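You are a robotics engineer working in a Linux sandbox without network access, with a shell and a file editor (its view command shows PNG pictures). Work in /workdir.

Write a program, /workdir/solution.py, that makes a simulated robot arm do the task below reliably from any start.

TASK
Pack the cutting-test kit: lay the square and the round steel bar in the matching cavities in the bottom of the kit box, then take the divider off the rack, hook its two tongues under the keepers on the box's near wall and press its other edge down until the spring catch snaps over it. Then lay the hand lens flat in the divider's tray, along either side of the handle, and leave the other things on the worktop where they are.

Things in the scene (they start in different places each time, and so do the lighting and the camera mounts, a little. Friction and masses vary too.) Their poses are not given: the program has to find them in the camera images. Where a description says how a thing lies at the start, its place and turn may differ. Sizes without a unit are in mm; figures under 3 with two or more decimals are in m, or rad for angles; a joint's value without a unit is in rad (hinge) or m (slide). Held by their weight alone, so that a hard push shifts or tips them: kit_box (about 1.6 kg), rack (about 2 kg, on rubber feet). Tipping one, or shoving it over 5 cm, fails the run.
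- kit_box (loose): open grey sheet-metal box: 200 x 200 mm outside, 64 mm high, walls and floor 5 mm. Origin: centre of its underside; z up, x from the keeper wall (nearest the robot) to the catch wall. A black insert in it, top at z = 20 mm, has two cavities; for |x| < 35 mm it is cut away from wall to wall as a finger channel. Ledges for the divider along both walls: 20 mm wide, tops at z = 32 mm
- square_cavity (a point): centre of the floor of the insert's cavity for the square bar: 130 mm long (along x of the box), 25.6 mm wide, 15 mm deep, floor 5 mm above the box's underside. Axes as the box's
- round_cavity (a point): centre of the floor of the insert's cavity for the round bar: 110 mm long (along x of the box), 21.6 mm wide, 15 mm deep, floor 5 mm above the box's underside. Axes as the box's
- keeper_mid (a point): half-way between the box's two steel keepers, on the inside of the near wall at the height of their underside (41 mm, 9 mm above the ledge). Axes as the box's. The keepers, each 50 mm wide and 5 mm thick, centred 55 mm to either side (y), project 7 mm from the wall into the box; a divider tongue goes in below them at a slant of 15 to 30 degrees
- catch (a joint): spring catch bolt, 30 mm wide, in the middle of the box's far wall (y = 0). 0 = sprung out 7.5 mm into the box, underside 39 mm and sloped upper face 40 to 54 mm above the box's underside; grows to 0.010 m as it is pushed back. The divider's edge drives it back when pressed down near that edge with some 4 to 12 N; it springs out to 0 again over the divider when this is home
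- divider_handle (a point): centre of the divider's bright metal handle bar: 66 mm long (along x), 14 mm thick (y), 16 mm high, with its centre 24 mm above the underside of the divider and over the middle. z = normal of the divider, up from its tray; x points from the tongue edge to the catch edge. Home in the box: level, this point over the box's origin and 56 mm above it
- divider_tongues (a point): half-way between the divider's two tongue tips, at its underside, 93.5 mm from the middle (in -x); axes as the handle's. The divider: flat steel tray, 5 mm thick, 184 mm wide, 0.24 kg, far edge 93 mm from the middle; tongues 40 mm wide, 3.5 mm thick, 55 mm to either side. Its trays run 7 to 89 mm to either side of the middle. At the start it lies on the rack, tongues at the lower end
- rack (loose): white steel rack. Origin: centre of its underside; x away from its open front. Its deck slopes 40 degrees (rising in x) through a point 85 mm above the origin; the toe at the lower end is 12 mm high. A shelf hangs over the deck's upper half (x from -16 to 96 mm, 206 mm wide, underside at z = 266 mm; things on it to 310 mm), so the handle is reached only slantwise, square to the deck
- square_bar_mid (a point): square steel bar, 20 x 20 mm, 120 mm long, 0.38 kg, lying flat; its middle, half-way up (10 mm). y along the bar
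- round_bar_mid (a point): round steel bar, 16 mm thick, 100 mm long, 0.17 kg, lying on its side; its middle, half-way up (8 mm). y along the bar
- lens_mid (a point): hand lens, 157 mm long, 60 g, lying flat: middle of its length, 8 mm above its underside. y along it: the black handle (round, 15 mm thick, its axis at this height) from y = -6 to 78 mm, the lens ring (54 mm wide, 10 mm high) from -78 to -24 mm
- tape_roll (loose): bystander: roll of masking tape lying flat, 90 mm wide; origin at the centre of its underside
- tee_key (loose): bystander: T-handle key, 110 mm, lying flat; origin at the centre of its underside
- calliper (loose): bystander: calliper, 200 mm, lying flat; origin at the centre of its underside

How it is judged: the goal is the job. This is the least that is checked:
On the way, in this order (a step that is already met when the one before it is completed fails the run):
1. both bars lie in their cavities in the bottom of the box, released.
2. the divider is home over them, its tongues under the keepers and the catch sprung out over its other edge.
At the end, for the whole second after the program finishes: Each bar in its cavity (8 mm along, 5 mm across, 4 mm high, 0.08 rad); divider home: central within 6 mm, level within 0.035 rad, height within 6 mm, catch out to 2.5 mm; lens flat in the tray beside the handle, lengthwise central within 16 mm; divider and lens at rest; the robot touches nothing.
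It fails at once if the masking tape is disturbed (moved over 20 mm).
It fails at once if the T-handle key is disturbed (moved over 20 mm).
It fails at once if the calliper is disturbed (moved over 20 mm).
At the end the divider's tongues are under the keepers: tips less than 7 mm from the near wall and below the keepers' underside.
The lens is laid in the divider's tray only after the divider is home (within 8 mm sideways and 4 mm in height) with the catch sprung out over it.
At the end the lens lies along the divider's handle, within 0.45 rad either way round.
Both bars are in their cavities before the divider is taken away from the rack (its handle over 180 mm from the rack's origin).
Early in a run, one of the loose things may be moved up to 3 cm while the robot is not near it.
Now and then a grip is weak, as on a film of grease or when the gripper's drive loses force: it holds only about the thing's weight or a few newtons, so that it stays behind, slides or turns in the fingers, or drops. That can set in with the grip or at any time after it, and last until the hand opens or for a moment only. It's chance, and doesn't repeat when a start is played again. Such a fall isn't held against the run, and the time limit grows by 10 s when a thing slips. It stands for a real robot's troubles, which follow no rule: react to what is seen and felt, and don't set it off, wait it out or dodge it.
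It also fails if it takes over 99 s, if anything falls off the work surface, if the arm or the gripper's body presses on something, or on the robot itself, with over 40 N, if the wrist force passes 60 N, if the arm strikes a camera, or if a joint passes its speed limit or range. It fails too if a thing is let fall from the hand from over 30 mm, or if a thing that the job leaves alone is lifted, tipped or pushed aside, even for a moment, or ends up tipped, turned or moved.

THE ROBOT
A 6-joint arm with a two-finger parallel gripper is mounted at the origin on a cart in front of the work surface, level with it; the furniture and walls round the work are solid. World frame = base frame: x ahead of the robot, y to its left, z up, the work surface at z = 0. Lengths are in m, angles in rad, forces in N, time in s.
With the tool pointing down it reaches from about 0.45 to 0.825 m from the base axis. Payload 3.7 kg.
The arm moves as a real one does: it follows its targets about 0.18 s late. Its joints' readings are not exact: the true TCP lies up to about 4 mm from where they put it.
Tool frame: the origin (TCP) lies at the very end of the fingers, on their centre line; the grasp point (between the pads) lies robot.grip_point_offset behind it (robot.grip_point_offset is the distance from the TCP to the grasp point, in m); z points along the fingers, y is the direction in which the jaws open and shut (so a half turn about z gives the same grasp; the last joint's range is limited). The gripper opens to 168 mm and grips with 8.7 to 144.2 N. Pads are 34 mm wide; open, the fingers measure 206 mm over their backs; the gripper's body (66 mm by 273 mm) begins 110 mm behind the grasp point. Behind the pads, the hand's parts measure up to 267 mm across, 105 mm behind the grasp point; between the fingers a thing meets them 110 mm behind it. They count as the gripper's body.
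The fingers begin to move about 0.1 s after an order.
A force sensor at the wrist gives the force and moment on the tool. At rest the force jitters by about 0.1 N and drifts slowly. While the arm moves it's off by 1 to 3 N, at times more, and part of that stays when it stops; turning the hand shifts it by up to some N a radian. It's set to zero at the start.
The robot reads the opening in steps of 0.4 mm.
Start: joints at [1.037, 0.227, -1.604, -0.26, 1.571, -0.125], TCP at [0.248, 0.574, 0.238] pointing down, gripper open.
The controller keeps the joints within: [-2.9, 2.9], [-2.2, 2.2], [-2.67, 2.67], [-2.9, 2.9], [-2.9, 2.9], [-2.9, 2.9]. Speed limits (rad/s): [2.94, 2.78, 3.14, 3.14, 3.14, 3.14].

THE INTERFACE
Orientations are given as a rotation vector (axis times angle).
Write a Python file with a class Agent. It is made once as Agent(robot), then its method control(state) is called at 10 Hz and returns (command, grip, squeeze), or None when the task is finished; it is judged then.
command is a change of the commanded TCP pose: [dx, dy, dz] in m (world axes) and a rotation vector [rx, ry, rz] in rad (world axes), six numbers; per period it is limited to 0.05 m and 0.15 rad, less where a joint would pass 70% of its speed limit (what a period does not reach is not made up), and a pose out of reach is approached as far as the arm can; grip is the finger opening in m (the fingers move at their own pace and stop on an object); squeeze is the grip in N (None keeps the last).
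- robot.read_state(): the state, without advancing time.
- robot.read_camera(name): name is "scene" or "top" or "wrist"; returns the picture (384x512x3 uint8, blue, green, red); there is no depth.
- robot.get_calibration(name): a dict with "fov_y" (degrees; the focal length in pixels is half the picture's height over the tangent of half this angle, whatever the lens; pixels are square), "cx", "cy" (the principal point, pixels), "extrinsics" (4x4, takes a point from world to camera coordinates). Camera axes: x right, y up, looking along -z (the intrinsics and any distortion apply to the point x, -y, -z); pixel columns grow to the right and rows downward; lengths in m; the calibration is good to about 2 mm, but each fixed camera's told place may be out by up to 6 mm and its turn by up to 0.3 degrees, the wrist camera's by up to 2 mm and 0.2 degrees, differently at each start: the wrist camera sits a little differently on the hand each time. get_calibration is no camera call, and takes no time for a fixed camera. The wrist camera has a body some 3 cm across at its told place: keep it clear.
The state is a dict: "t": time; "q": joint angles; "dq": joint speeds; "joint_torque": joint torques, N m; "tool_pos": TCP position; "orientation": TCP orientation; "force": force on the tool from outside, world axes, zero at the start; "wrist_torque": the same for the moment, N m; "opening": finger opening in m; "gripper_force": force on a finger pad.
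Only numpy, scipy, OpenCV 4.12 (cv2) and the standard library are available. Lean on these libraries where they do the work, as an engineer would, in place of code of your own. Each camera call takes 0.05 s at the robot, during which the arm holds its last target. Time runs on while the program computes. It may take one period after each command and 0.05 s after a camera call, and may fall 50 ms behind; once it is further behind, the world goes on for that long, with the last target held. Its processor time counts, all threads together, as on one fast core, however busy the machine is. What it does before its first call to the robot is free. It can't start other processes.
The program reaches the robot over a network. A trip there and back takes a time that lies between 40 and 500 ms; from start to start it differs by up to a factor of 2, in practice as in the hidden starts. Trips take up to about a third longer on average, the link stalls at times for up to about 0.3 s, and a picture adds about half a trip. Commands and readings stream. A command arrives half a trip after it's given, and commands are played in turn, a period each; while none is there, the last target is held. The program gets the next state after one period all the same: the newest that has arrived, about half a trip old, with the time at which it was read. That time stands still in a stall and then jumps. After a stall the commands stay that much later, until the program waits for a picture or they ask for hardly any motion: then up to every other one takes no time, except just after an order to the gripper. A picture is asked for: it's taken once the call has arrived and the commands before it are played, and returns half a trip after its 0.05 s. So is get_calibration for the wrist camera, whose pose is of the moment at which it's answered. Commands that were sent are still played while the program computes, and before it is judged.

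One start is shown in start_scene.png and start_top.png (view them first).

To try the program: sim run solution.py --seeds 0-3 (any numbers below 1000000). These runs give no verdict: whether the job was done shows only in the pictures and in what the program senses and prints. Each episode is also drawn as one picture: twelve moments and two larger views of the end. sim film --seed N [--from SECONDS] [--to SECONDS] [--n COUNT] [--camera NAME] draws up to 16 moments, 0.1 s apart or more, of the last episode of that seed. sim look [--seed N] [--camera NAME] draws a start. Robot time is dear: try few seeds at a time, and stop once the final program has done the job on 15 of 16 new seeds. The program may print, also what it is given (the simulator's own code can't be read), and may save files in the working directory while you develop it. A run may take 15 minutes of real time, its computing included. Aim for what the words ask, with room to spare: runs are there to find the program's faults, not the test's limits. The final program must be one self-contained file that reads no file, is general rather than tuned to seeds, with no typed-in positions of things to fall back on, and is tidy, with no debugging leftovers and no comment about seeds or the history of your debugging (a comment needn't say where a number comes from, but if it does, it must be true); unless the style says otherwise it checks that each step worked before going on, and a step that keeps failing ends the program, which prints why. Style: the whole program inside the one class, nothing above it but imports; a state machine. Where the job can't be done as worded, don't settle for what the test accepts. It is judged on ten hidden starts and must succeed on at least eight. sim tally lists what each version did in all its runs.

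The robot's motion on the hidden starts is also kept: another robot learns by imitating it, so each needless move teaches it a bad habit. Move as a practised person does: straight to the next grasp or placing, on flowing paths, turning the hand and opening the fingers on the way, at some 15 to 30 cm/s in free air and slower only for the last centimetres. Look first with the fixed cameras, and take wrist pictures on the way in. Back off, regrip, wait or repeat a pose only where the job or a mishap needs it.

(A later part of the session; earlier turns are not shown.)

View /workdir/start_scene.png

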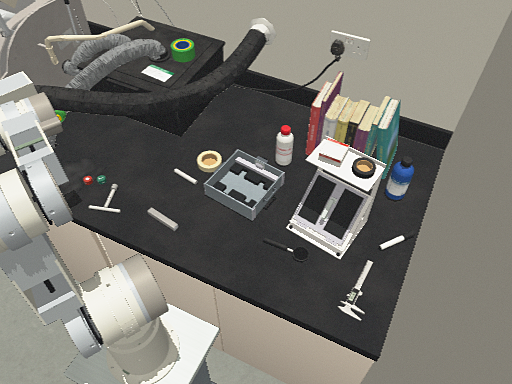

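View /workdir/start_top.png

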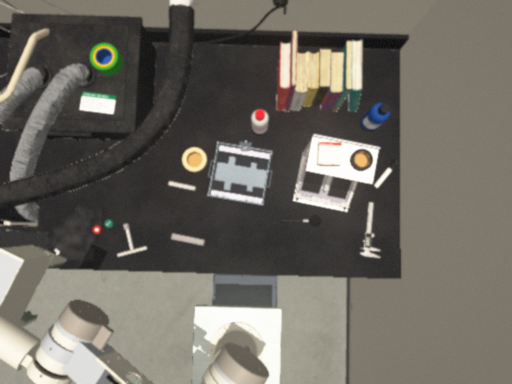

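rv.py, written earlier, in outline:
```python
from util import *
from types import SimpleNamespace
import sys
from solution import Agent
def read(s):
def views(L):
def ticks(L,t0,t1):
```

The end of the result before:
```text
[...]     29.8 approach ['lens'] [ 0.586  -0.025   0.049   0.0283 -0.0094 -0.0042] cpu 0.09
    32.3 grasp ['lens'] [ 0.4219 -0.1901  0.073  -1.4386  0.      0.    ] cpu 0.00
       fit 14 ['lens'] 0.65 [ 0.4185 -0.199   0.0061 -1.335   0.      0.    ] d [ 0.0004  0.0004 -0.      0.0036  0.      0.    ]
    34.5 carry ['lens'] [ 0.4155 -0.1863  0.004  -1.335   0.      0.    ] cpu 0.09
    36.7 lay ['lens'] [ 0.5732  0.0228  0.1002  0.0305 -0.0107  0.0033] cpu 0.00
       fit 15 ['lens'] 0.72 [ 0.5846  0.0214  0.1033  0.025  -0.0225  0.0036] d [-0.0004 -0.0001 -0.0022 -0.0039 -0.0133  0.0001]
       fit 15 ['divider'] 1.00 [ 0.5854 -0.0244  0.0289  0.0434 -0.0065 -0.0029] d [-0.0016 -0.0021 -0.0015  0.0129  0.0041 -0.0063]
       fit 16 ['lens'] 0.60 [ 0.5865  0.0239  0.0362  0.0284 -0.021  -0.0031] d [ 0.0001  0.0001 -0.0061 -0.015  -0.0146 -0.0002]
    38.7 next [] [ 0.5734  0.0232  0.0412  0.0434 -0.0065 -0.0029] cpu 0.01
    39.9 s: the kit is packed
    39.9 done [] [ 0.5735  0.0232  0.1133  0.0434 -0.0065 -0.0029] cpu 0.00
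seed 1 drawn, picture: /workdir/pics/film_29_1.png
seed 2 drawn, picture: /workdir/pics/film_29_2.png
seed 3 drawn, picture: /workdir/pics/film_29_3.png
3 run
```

```bash
cd /workdir; python3 rv.py 3; python3 rv.py 3 25 30; python3 rv.py 3 16.5 19.5
```

View /tmp/a.png

View /workdir/pics/film_29_3.png

```text
25.02 carry [ 0.5721 -0.119   0.1494 -0.1373  0.4224] cmd [ 0.5854 -0.0423  0.1263  0.3317] o13.8/0 g80.0 F [ 1.1 -0.2 -1.8] [0.2  1.41 0.  ]
25.13 carry [ 0.5767 -0.0953  0.1443 -0.0946  0.3922] cmd [ 0.5869 -0.0333  0.123   0.3227] o13.8/0 g80.0 F [ 1.2  0.4 -3.6] [0.2  1.3  0.02]
25.23 carry [ 0.5799 -0.0769  0.1395 -0.0625  0.3716] cmd [ 0.5879 -0.0273  0.1207  0.3166] o13.8/0 g80.0 F [ 1.2  0.2 -3.5] [0.15 1.26 0.02]
25.31 carry [ 0.5823 -0.0621  0.1346 -0.037   0.3553] cmd [ 0.5883 -0.0249  0.1198  0.3142] o13.8/0 g80.0 F [ 0.  -1.2 -1.8] [0.15 1.21 0.02]
25.43 hook [ 0.5846 -0.0456  0.128  -0.0089  0.3368] cmd [ 0.5883 -0.0249  0.1198  0.3142] o13.8/0 g80.0 F [-0.3  0.8 -2.8] [0.15 1.17 0.04]
25.52 hook [ 0.5862 -0.036   0.124   0.0079  0.326 ] cmd [ 0.5884 -0.0249  0.1171  0.3162] o13.8/0 g80.0 F [ 0.6 -0.2 -3.3] [0.1  1.14 0.03]
25.88 hook [ 0.5883 -0.0257  0.1206  0.0259  0.3159] cmd [ 0.5888 -0.0249  0.11    0.3215] o13.8/0 g80.0 F [ 0.1 -0.7 -2.9] [-0.02  1.12 -0.01]
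25.99 hook [ 0.5883 -0.0255  0.1206  0.0263  0.3157] cmd [ 0.589  -0.0249  0.1024  0.326 ] o13.8/0 g80.0 F [ 0.3 -0.6 -2.9] [-0.03  1.07 -0.01]
26.09 hook [ 0.589  -0.0254  0.1202  0.0269  0.318 ] cmd [ 0.5888 -0.0249  0.0948  0.3267] o13.8/0 g80.0 F [-0.4  0.2 -3.6] [-0.01  1.15 -0.02]
26.18 hook [ 0.5902 -0.0254  0.1187  0.0276  0.3235] cmd [ 0.5885 -0.0249  0.0871  0.3267] o13.8/0 g80.0 F [ 1.4 -0.4 -1. ] [-0.04  1.01 -0.02]
26.27 hook [ 0.59   -0.0252  0.1118  0.028   0.3254] cmd [ 0.5883 -0.0249  0.0794  0.3267] o13.8/0 g80.0 F [ 0.6 -0.1 -2.2] [-0.01  1.14 -0.01]
26.40 hook [ 0.5892 -0.0249  0.101   0.028   0.3254] cmd [ 0.5847 -0.025   0.0745  0.3267] o13.8/0 g80.0 F [ 0.9 -0.8 -3.4] [-0.01  1.17 -0.01]
26.48 hook [ 0.589  -0.0249  0.0951  0.028   0.3258] cmd [ 0.5792 -0.0252  0.073   0.3127] o13.8/0 g80.0 F [ 0.4 -0.5 -3.1] [-0.02  1.16 -0.01]
26.60 hook [ 0.5886 -0.0249  0.0857  0.0281  0.3265] cmd [ 0.5798 -0.0252  0.07    0.2786] o13.8/0 g80.0 F [ 1.1 -1.4 -2.3] [-0.03  1.08 -0.01]
26.67 hook [ 0.5875 -0.0246  0.0808  0.028   0.3258] cmd [ 0.5804 -0.0252  0.0675  0.2506] o13.8/0 g80.0 F [ 1.  -0.9 -2.9] [-0.03  1.07 -0.02]
26.80 hook [ 0.5818 -0.0241  0.073   0.0279  0.3148] cmd [ 0.5809 -0.0251  0.0657  0.2315] o13.8/0 g80.0 F [-0.1 -0.6 -3. ] [-0.    1.2   0.01]
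26.88 hook [ 0.5791 -0.0247  0.0704  0.0271  0.2986] cmd [ 0.5812 -0.0251  0.0646  0.2183] o13.8/0 g80.0 F [-0.7 -0.8 -3.9] [-0.02  1.29 -0.01]
26.99 hook [ 0.5795 -0.0255  0.0694  0.0278  0.2751] cmd [ 0.5815 -0.0251  0.0636  0.2072] o13.8/0 g80.0 F [ 0.7 -1.  -3.2] [-0.03  0.99 -0.01]
27.10 hook [ 0.5807 -0.0255  0.0684  0.0282  0.2529] cmd [ 0.5817 -0.0251  0.0626  0.1964] o13.8/0 g80.0 F [ 0.7 -0.6 -3.4] [0.01 0.85 0.  ]
27.19 hook [ 0.581  -0.0253  0.067   0.0284  0.2363] cmd [ 0.5819 -0.0251  0.0618  0.188 ] o13.8/0 g80.0 F [-0.  -1.  -3.5] [0.   0.83 0.  ]
27.30 hook [ 0.5811 -0.0253  0.0653  0.0284  0.2201] cmd [ 0.5821 -0.0251  0.0613  0.1826] o13.8/0 g80.0 F [-0.6 -0.4 -3.5] [-0.    0.8  -0.01]
27.39 press [ 0.5813 -0.0252  0.064   0.0282  0.2085] cmd [ 0.5823 -0.0251  0.0603  0.1715] o13.8/0 g80.0 F [-0.  -0.1 -3.1] [-0.    0.76  0.  ]
27.50 press [ 0.5817 -0.0251  0.063   0.0283  0.1974] cmd [ 0.5828 -0.0251  0.0587  0.1535] o13.8/0 g80.0 F [ 0.  -0.6 -3.7] [-0.    0.7  -0.01]
27.59 press [ 0.5819 -0.025   0.0624  0.0283  0.1903] cmd [ 0.5832 -0.0251  0.057   0.1356] o13.8/0 g80.0 F [ 0.4 -0.9 -3.7] [ 0.01  0.69 -0.01]
27.70 press [ 0.5819 -0.025   0.0613  0.0282  0.1804] cmd [ 0.5836 -0.0251  0.0553  0.1176] o13.8/0 g80.0 F [-0.  -1.8 -2.9] [ 0.    0.68 -0.01]
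27.80 press [ 0.5822 -0.025   0.06    0.0281  0.1673] cmd [ 0.584  -0.0251  0.0537  0.0994] o13.8/0 g80.0 F [-0.3 -1.  -3. ] [ 0.    0.63 -0.01]
27.89 press [ 0.5828 -0.025   0.0589  0.0282  0.1532] cmd [ 0.5844 -0.025   0.0522  0.0811] o13.8/0 g80.0 F [ 0.3 -0.9 -3.2] [ 0.01  0.55 -0.  ]
27.96 press [ 0.5832 -0.025   0.058   0.0283  0.1422] cmd [ 0.5848 -0.025   0.0508  0.0627] o13.8/0 g80.0 F [-0.  -0.9 -3.2] [ 0.01  0.53 -0.01]
28.07 press [ 0.584  -0.025   0.0568  0.0284  0.1228] cmd [ 0.5851 -0.025   0.0496  0.0471] o13.8/0 g80.0 F [ 0.2 -0.9 -3.3] [-0.    0.45 -0.01]
28.18 press [ 0.5847 -0.025   0.0554  0.0284  0.1039] cmd [ 0.5853 -0.025   0.0489  0.0365] o13.8/0 g80.0 F [ 0.8 -1.1 -3.5] [ 0.01  0.38 -0.01]
28.29 press [ 0.585  -0.025   0.0537  0.0284  0.0841] cmd [ 0.5854 -0.025   0.0484  0.0291] o13.8/0 g80.0 F [-1.9 -0.8 -1.3] [ 0.01  0.68 -0.  ]
28.39 press [ 0.5854 -0.025   0.0524  0.0284  0.0669] cmd [ 0.5855 -0.025   0.0481  0.0231] o13.8/0 g80.0 F [-2.1 -0.7 -0.8] [ 0.01  0.7  -0.  ]
28.48 press [ 0.5857 -0.025   0.0515  0.0285  0.0547] cmd [ 0.5856 -0.025   0.0477  0.0174] o13.8/0 g80.0 F [-2.6 -0.4 -0.7] [-0.    0.71 -0.01]
28.58 press [ 0.5858 -0.0249  0.0504  0.0284  0.0418] cmd [ 0.5856 -0.025   0.0474  0.0117] o13.8/0 g80.0 F [-2.6 -0.6 -1. ] [ 0.01  0.73 -0.  ]
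28.68 press [ 0.5856 -0.0249  0.0494  0.0284  0.0326] cmd [ 0.5857 -0.025   0.047   0.006 ] o13.8/0 g80.0 F [-3.1 -0.3 -0.4] [ 0.    0.76 -0.  ]
28.80 press [ 0.5852 -0.0249  0.0483  0.0283  0.0233] cmd [ 0.5858 -0.025   0.0466  0.0003] o13.8/0 g80.0 F [-3.3 -0.6 -2.2] [-0.    0.98 -0.01]
28.89 press [ 0.5853 -0.0248  0.0479  0.0283  0.0178] cmd [ 0.5859 -0.025   0.0464 -0.0038] o13.8/0 g80.0 F [-2.8 -0.4 -2.8] [ 0.01  0.93 -0.01]
28.99 press [ 0.5855 -0.0248  0.0477  0.0283  0.0123] cmd [ 0.5859 -0.025   0.0462 -0.0066] o13.8/0 g80.0 F [-2.9 -0.9 -2.4] [-0.01  0.92 -0.02]
29.08 press [ 0.5857 -0.0248  0.0474  0.0283  0.0073] cmd [ 0.586  -0.025   0.046  -0.0094] o13.8/0 g80.0 F [-3.  -0.9 -2.4] [-0.    0.93 -0.01]
29.18 press [ 0.5859 -0.0248  0.0472  0.0283  0.0023] cmd [ 0.586  -0.025   0.046  -0.0094] o13.8/0 g80.0 F [-3.2 -0.3 -2.7] [-0.01  0.91 -0.02]
29.28 press [ 0.586  -0.0248  0.0469  0.0283 -0.0017] cmd [ 0.586  -0.025   0.046  -0.0094] o13.8/0 g80.0 F [-3.4 -0.6 -2.3] [-0.    0.88 -0.02]
29.38 press [ 0.586  -0.0248  0.0467  0.0283 -0.0048] cmd [ 0.586  -0.025   0.046  -0.0094] o13.8/0 g80.0 F [-3.3 -0.8 -2.1] [ 0.    0.87 -0.01]
29.49 press [ 0.5861 -0.0248  0.0466  0.0284 -0.007 ] cmd [ 0.586  -0.025   0.046  -0.0094] o13.8/30 g80.0 F [ 0.3 -0.4 -4.2] [ 0.02  0.14 -0.01]
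29.57 press [ 0.5861 -0.0248  0.0466  0.0283 -0.0076] cmd [ 0.586  -0.025   0.046  -0.0094] o13.8/30 g80.0 F [ 0.2 -0.6 -4.5] [-0.03  0.19 -0.03]
29.68 press [ 0.5862 -0.0248  0.0466  0.0283 -0.008 ] cmd [ 0.586  -0.025   0.046  -0.0094] o13.8/30 g80.0 F [ 0.2 -0.7 -4.2] [-0.01  0.15 -0.02]
29.79 approach [ 0.5864 -0.0248  0.0468  0.0283 -0.0076] cmd [ 0.586  -0.025   0.049  -0.0094] o19.1/30 g0.0 F [ 0.1 -0.3 -0.6] [ 0.02 -0.02  0.  ]
16.56 carry [0.5831 0.0784 0.0941 0.6264 0.3522] cmd [ 0.59   -0.0234  0.0938  0.3499] o15.7/0 g16.0 F [ 0.7 -0.8 -1.7] [-0.64  0.9  -0.01]
16.68 carry [0.5847 0.0559 0.0941 0.5339 0.352 ] cmd [ 0.5912 -0.0394  0.0943  0.35  ] o15.7/0 g16.0 F [ 0.  -0.8 -1.2] [-0.56  0.97  0.  ]
16.77 carry [0.586  0.0382 0.0942 0.4611 0.3519] cmd [ 0.5921 -0.0513  0.0946  0.35  ] o15.7/0 g16.0 F [ 0.4 -0.5 -1.9] [-0.49  0.99 -0.01]
16.88 carry [0.5876 0.0172 0.0945 0.3751 0.3519] cmd [ 0.5927 -0.0594  0.0949  0.35  ] o15.7/0 g16.0 F [ 0.5  1.4 -3.8] [-0.4   1.03 -0.01]
16.97 carry [ 0.5889 -0.0004  0.0949  0.3024  0.3518] cmd [ 0.5932 -0.0648  0.0951  0.35  ] o15.7/0 g16.0 F [ 0.2 -0.1 -0.5] [-0.34  1.02 -0.01]
17.07 carry [ 0.5894 -0.0201  0.0946  0.2204  0.3502] cmd [ 0.5933 -0.067   0.0951  0.35  ] o15.7/0 g16.0 F [-0.3  0.1 -1.6] [-0.3   1.11 -0.04]
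17.18 lay [ 0.5904 -0.0359  0.0949  0.156   0.3499] cmd [ 0.5933 -0.067   0.0951  0.35  ] o15.7/0 g16.0 F [ 0.7 -0.2 -3.2] [-0.27  1.08 -0.05]
17.27 lay [ 0.5913 -0.0481  0.0953  0.106   0.3501] cmd [ 0.5933 -0.0668  0.0923  0.35  ] o15.7/0 g16.0 F [ 0.6 -2.6 -3.6] [-0.21  1.08 -0.05]
17.71 lay [ 0.5933 -0.066   0.0956  0.0304  0.351 ] cmd [ 0.5933 -0.0664  0.084   0.35  ] o15.7/0 g16.0 F [ 0.4 -0.4 -1.8] [-0.03  1.1  -0.02]
17.82 lay [ 0.5934 -0.0662  0.0957  0.0293  0.3513] cmd [ 0.5932 -0.0657  0.071   0.35  ] o15.7/0 g16.0 F [ 0.2 -0.3 -1.8] [-0.03  1.1  -0.  ]
17.93 lay [ 0.5939 -0.0665  0.0952  0.0286  0.3532] cmd [ 0.5931 -0.065   0.0575  0.35  ] o15.7/0 g16.0 F [ 0.4 -0.2 -1.1] [-0.01  1.06  0.  ]
18.02 lay [ 0.5944 -0.0669  0.0915  0.027   0.3553] cmd [ 0.5931 -0.0646  0.0443  0.35  ] o15.7/0 g16.0 F [-0.1 -1.4 -0. ] [-0.02  1.04 -0.02]
18.11 lay [ 0.5944 -0.067   0.0841  0.0247  0.3552] cmd [ 0.593  -0.0645  0.0344  0.35  ] o15.7/0 g16.0 F [-0.4 -1.9 -1.4] [-0.06  1.04 -0.02]
18.23 lay [ 0.5936 -0.0663  0.069   0.0217  0.3519] cmd [ 0.593  -0.0644  0.0277  0.35  ] o15.7/0 g16.0 F [ 0.8 -0.7 -1.6] [-0.03  1.09 -0.02]
18.32 lay [ 0.593  -0.0655  0.0556  0.0197  0.3497] cmd [ 0.593  -0.0644  0.0231  0.35  ] o15.7/0 g16.0 F [ 0.9  0.1 -0.7] [-0.    1.1  -0.01]
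18.43 lay [ 0.5925 -0.065   0.0432  0.0183  0.3479] cmd [ 0.593  -0.0644  0.0199  0.35  ] o15.7/0 g16.0 F [-0.6 -0.3 -2.5] [-0.01  1.11 -0.01]
18.52 lay [ 0.5919 -0.0647  0.0338  0.0176  0.3463] cmd [ 0.593  -0.0644  0.017   0.35  ] o15.7/0 g16.0 F [ 1.1 -1.1 -1.9] [-0.01  1.12 -0.  ]
18.62 lay [ 0.5918 -0.0646  0.0269  0.0173  0.3463] cmd [ 0.593  -0.0644  0.0144  0.35  ] o15.7/0 g16.0 F [ 0.8 -0.2 -2.9] [-0.03  1.14 -0.  ]
18.73 lay [ 0.5925 -0.0646  0.0233  0.0178  0.3486] cmd [ 0.593  -0.0644  0.013   0.35  ] o15.7/0 g16.0 F [ 0.1 -0.2 -2.6] [-0.02  1.11 -0.01]
18.83 lay [ 0.5934 -0.0646  0.0215  0.0186  0.352 ] cmd [ 0.593  -0.0644  0.013   0.35  ] o15.7/0 g16.0 F [ 0.5 -0.9 -1.4] [-0.02  1.08 -0.01]
18.90 lay [ 0.5936 -0.0645  0.0198  0.0188  0.3526] cmd [ 0.593  -0.0644  0.013   0.35  ] o15.7/24 g16.0 F [ 0.4 -0.7 -1.7] [-0.01  1.08 -0.01]
19.02 lay [ 0.5933 -0.0644  0.0161  0.0188  0.3516] cmd [ 0.593  -0.0644  0.013   0.35  ] o15.7/24 g16.0 F [ 0.2 -1.6 -1.8] [-0.15  1.09 -0.03]
19.11 lay [ 0.5932 -0.0644  0.0145  0.0188  0.3513] cmd [ 0.593  -0.0644  0.013   0.35  ] o15.7/24 g16.0 F [-2.6 -0.5  7.8] [-0.02  0.92  0.02]
19.22 approach [ 0.5936 -0.0645  0.0144  0.019   0.3525] cmd [ 0.593  -0.0644  0.016   0.35  ] o18.3/24 g0.0 F [-0.2 -0.6 -0.2] [ 0.01  0.95 -0.  ]
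```

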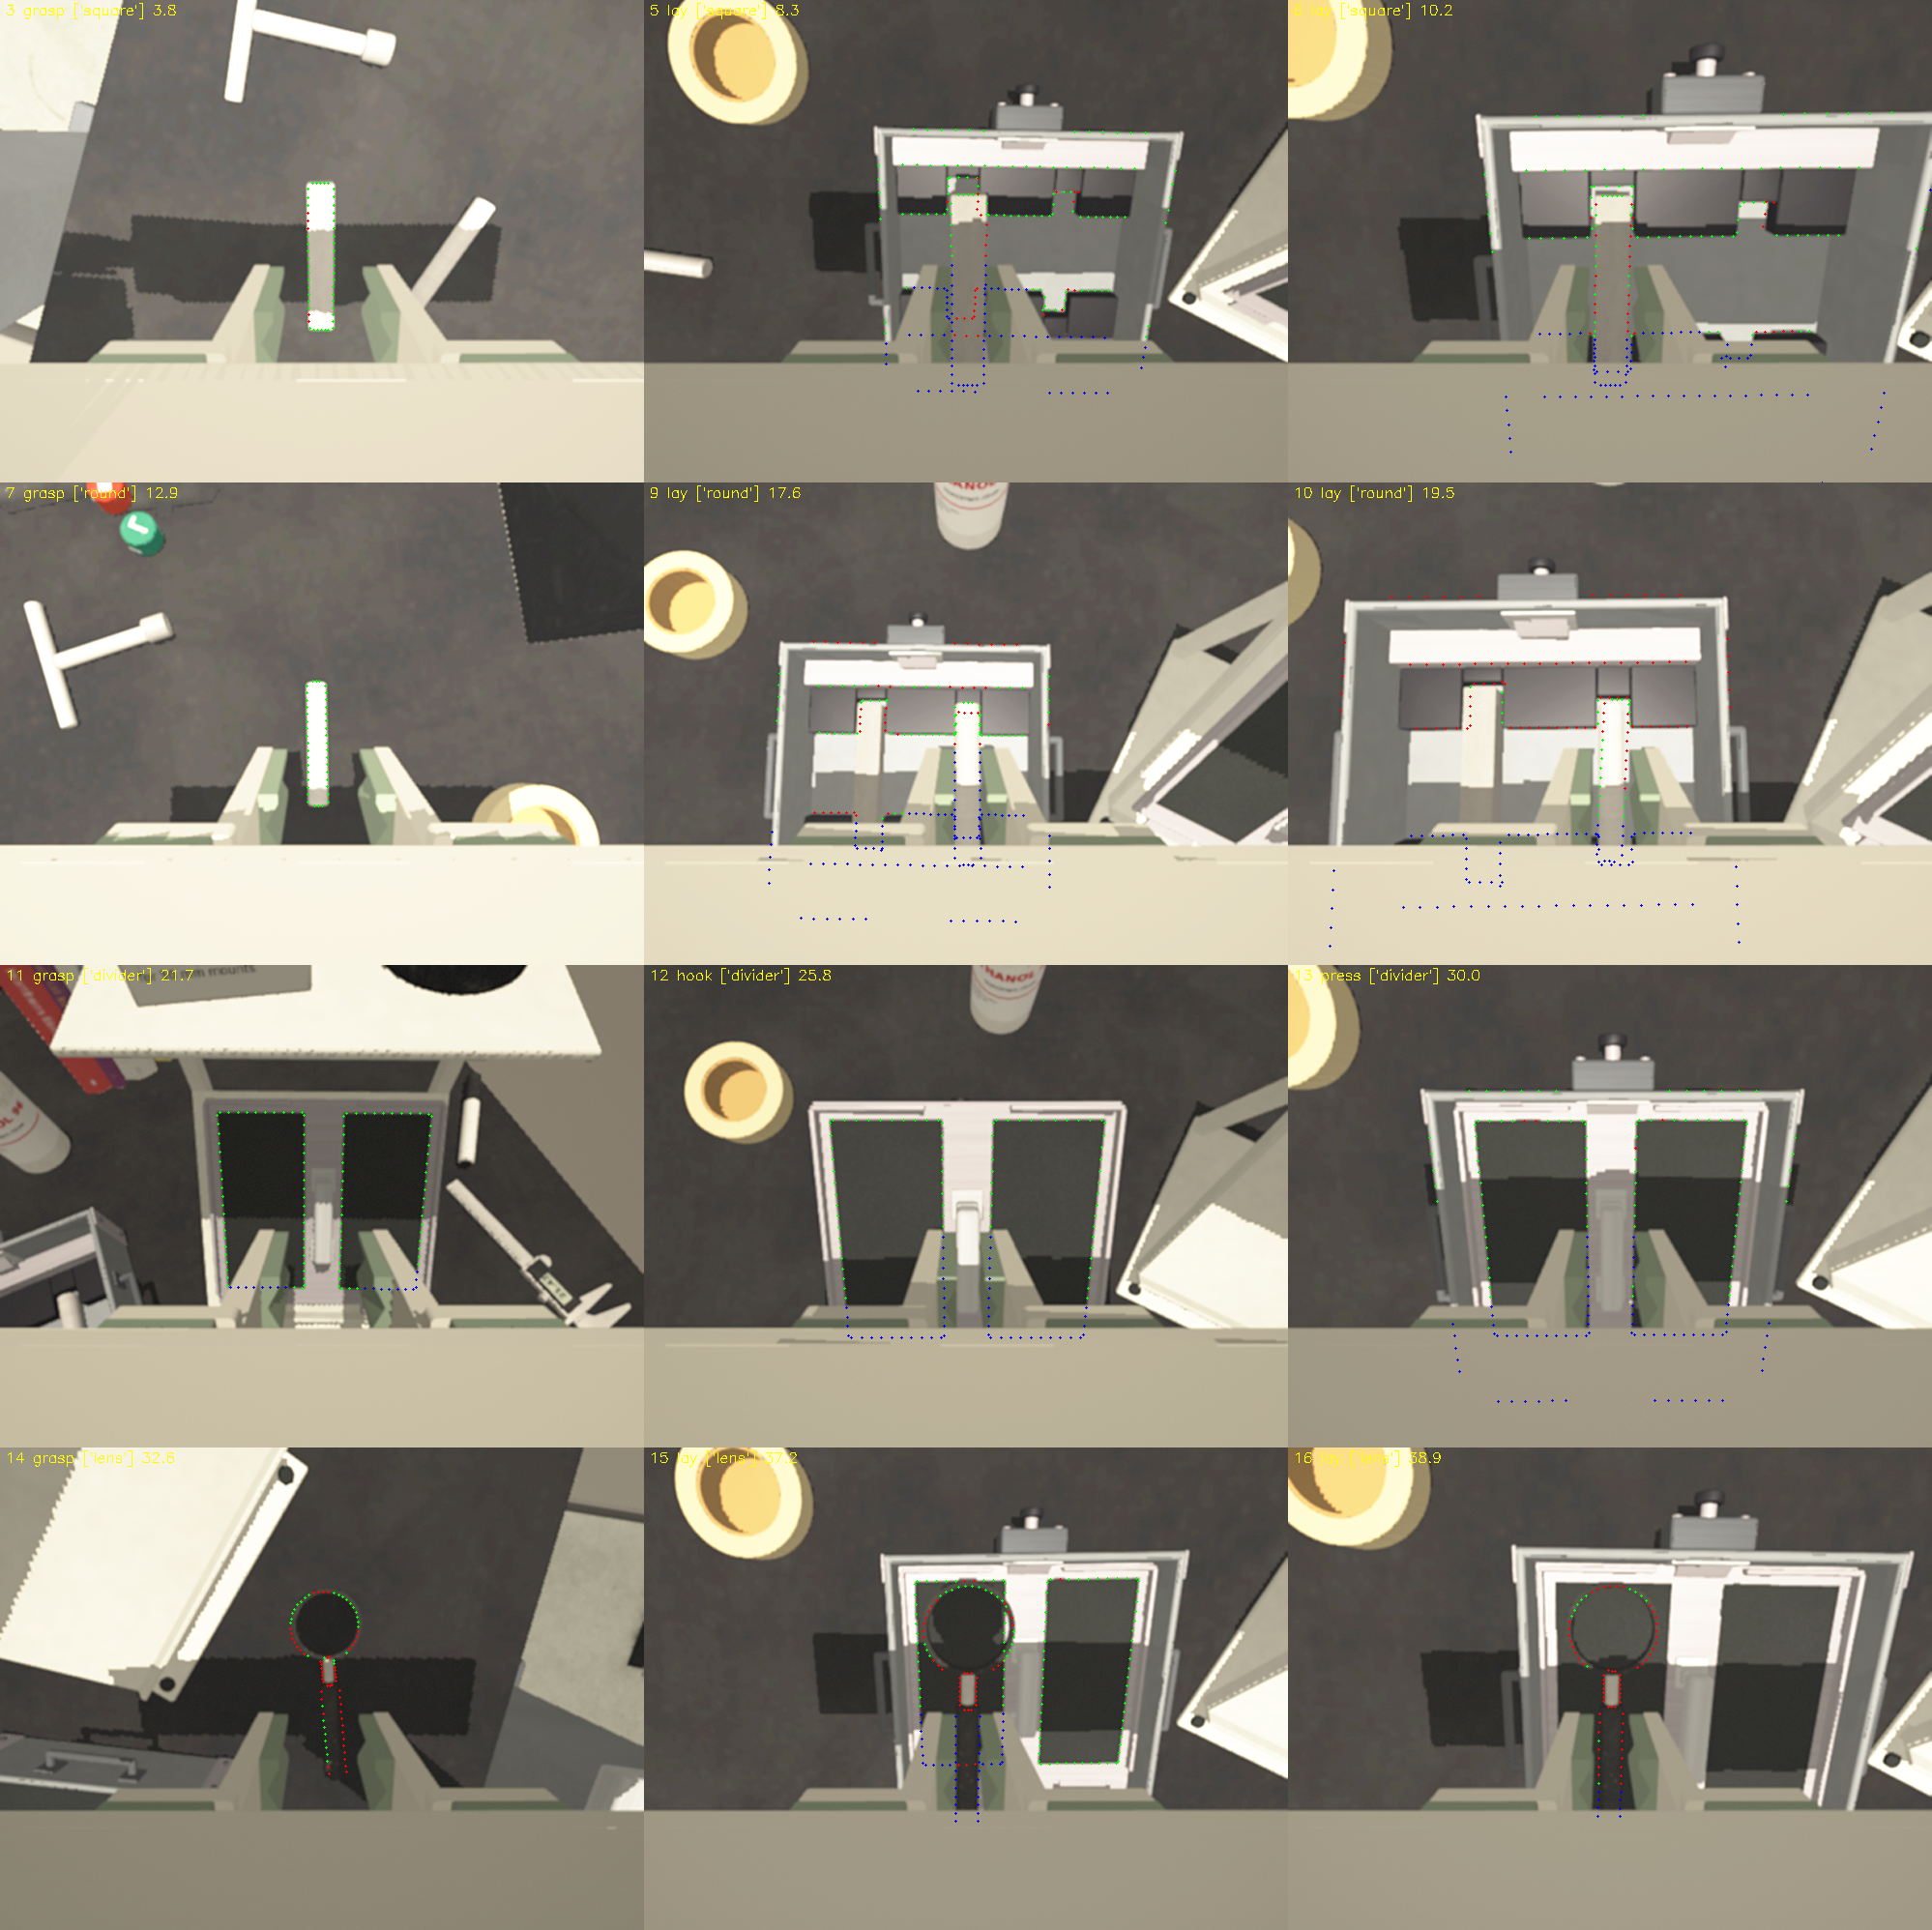

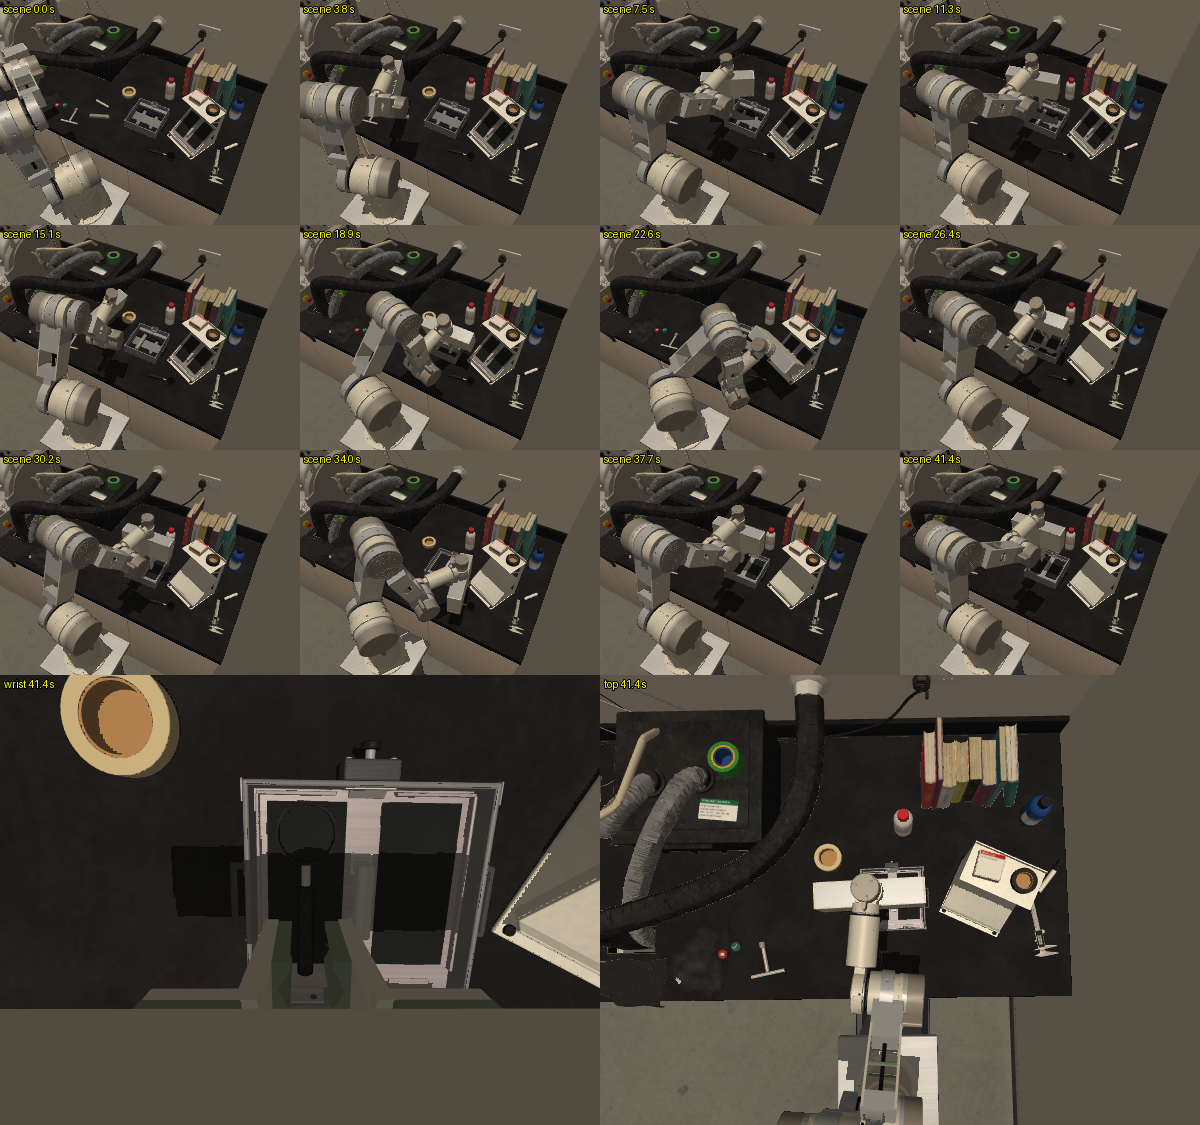

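```bash
cd /workdir; cat > t8.py <<'E'
from rv import *
a=Agent(None)
def pl(w,M,z,x0,x1,y,res=.0002,g=.5):
    X,Y=np.meshgrid(np.arange(x1,x0,-res),np.arange(y,-y,-res),indexing='ij')
    o=cv2.remap(w.image,np.float32(a.project(w,M,np.stack([X,Y,X*0+z],-1))),None,cv2.INTER_CUBIC);o=(255*(o/255.)**g).astype(np.uint8)
    for k in range(-200,200,5):
        v=int(round((x1-k/1000)/res))
        for j in range(-100,101,5): cv2.circle(o,(int(round((y-j/1000)/res)),v),0,(0,0,255),-1)
        if k%10==0: cv2.putText(o,str(k),(0,v+4),0,.4,(0,255,255))
    return o
r1=[];r2=[];r3=[]
for s in (1,2,3):
    L=read(s);V=views(L);F={(e[1][0],e[2][0]):e[5] for e in L if e[0]=='fit' and e[2]}
    r1+=[pl(V[14],F[14,'lens'],0,-.085,.085,.032),pl(V[15],F[15,'lens'],0,-.085,.085,.032)]
    r2+=[pl(V[13],F[13,'rim'],.047,.07,.14,.032),pl(V[13],F[13,'rim'],.037,.07,.14,.032)]
    r3+=[pl(V[12],F[12,'divider'],.005,.0,.10,.064)]
cv2.imwrite('/tmp/a.png',np.vstack([np.hstack(r) for r in(r1,r2,r3)]))
E
python3 t8.py
```

View /tmp/a.png

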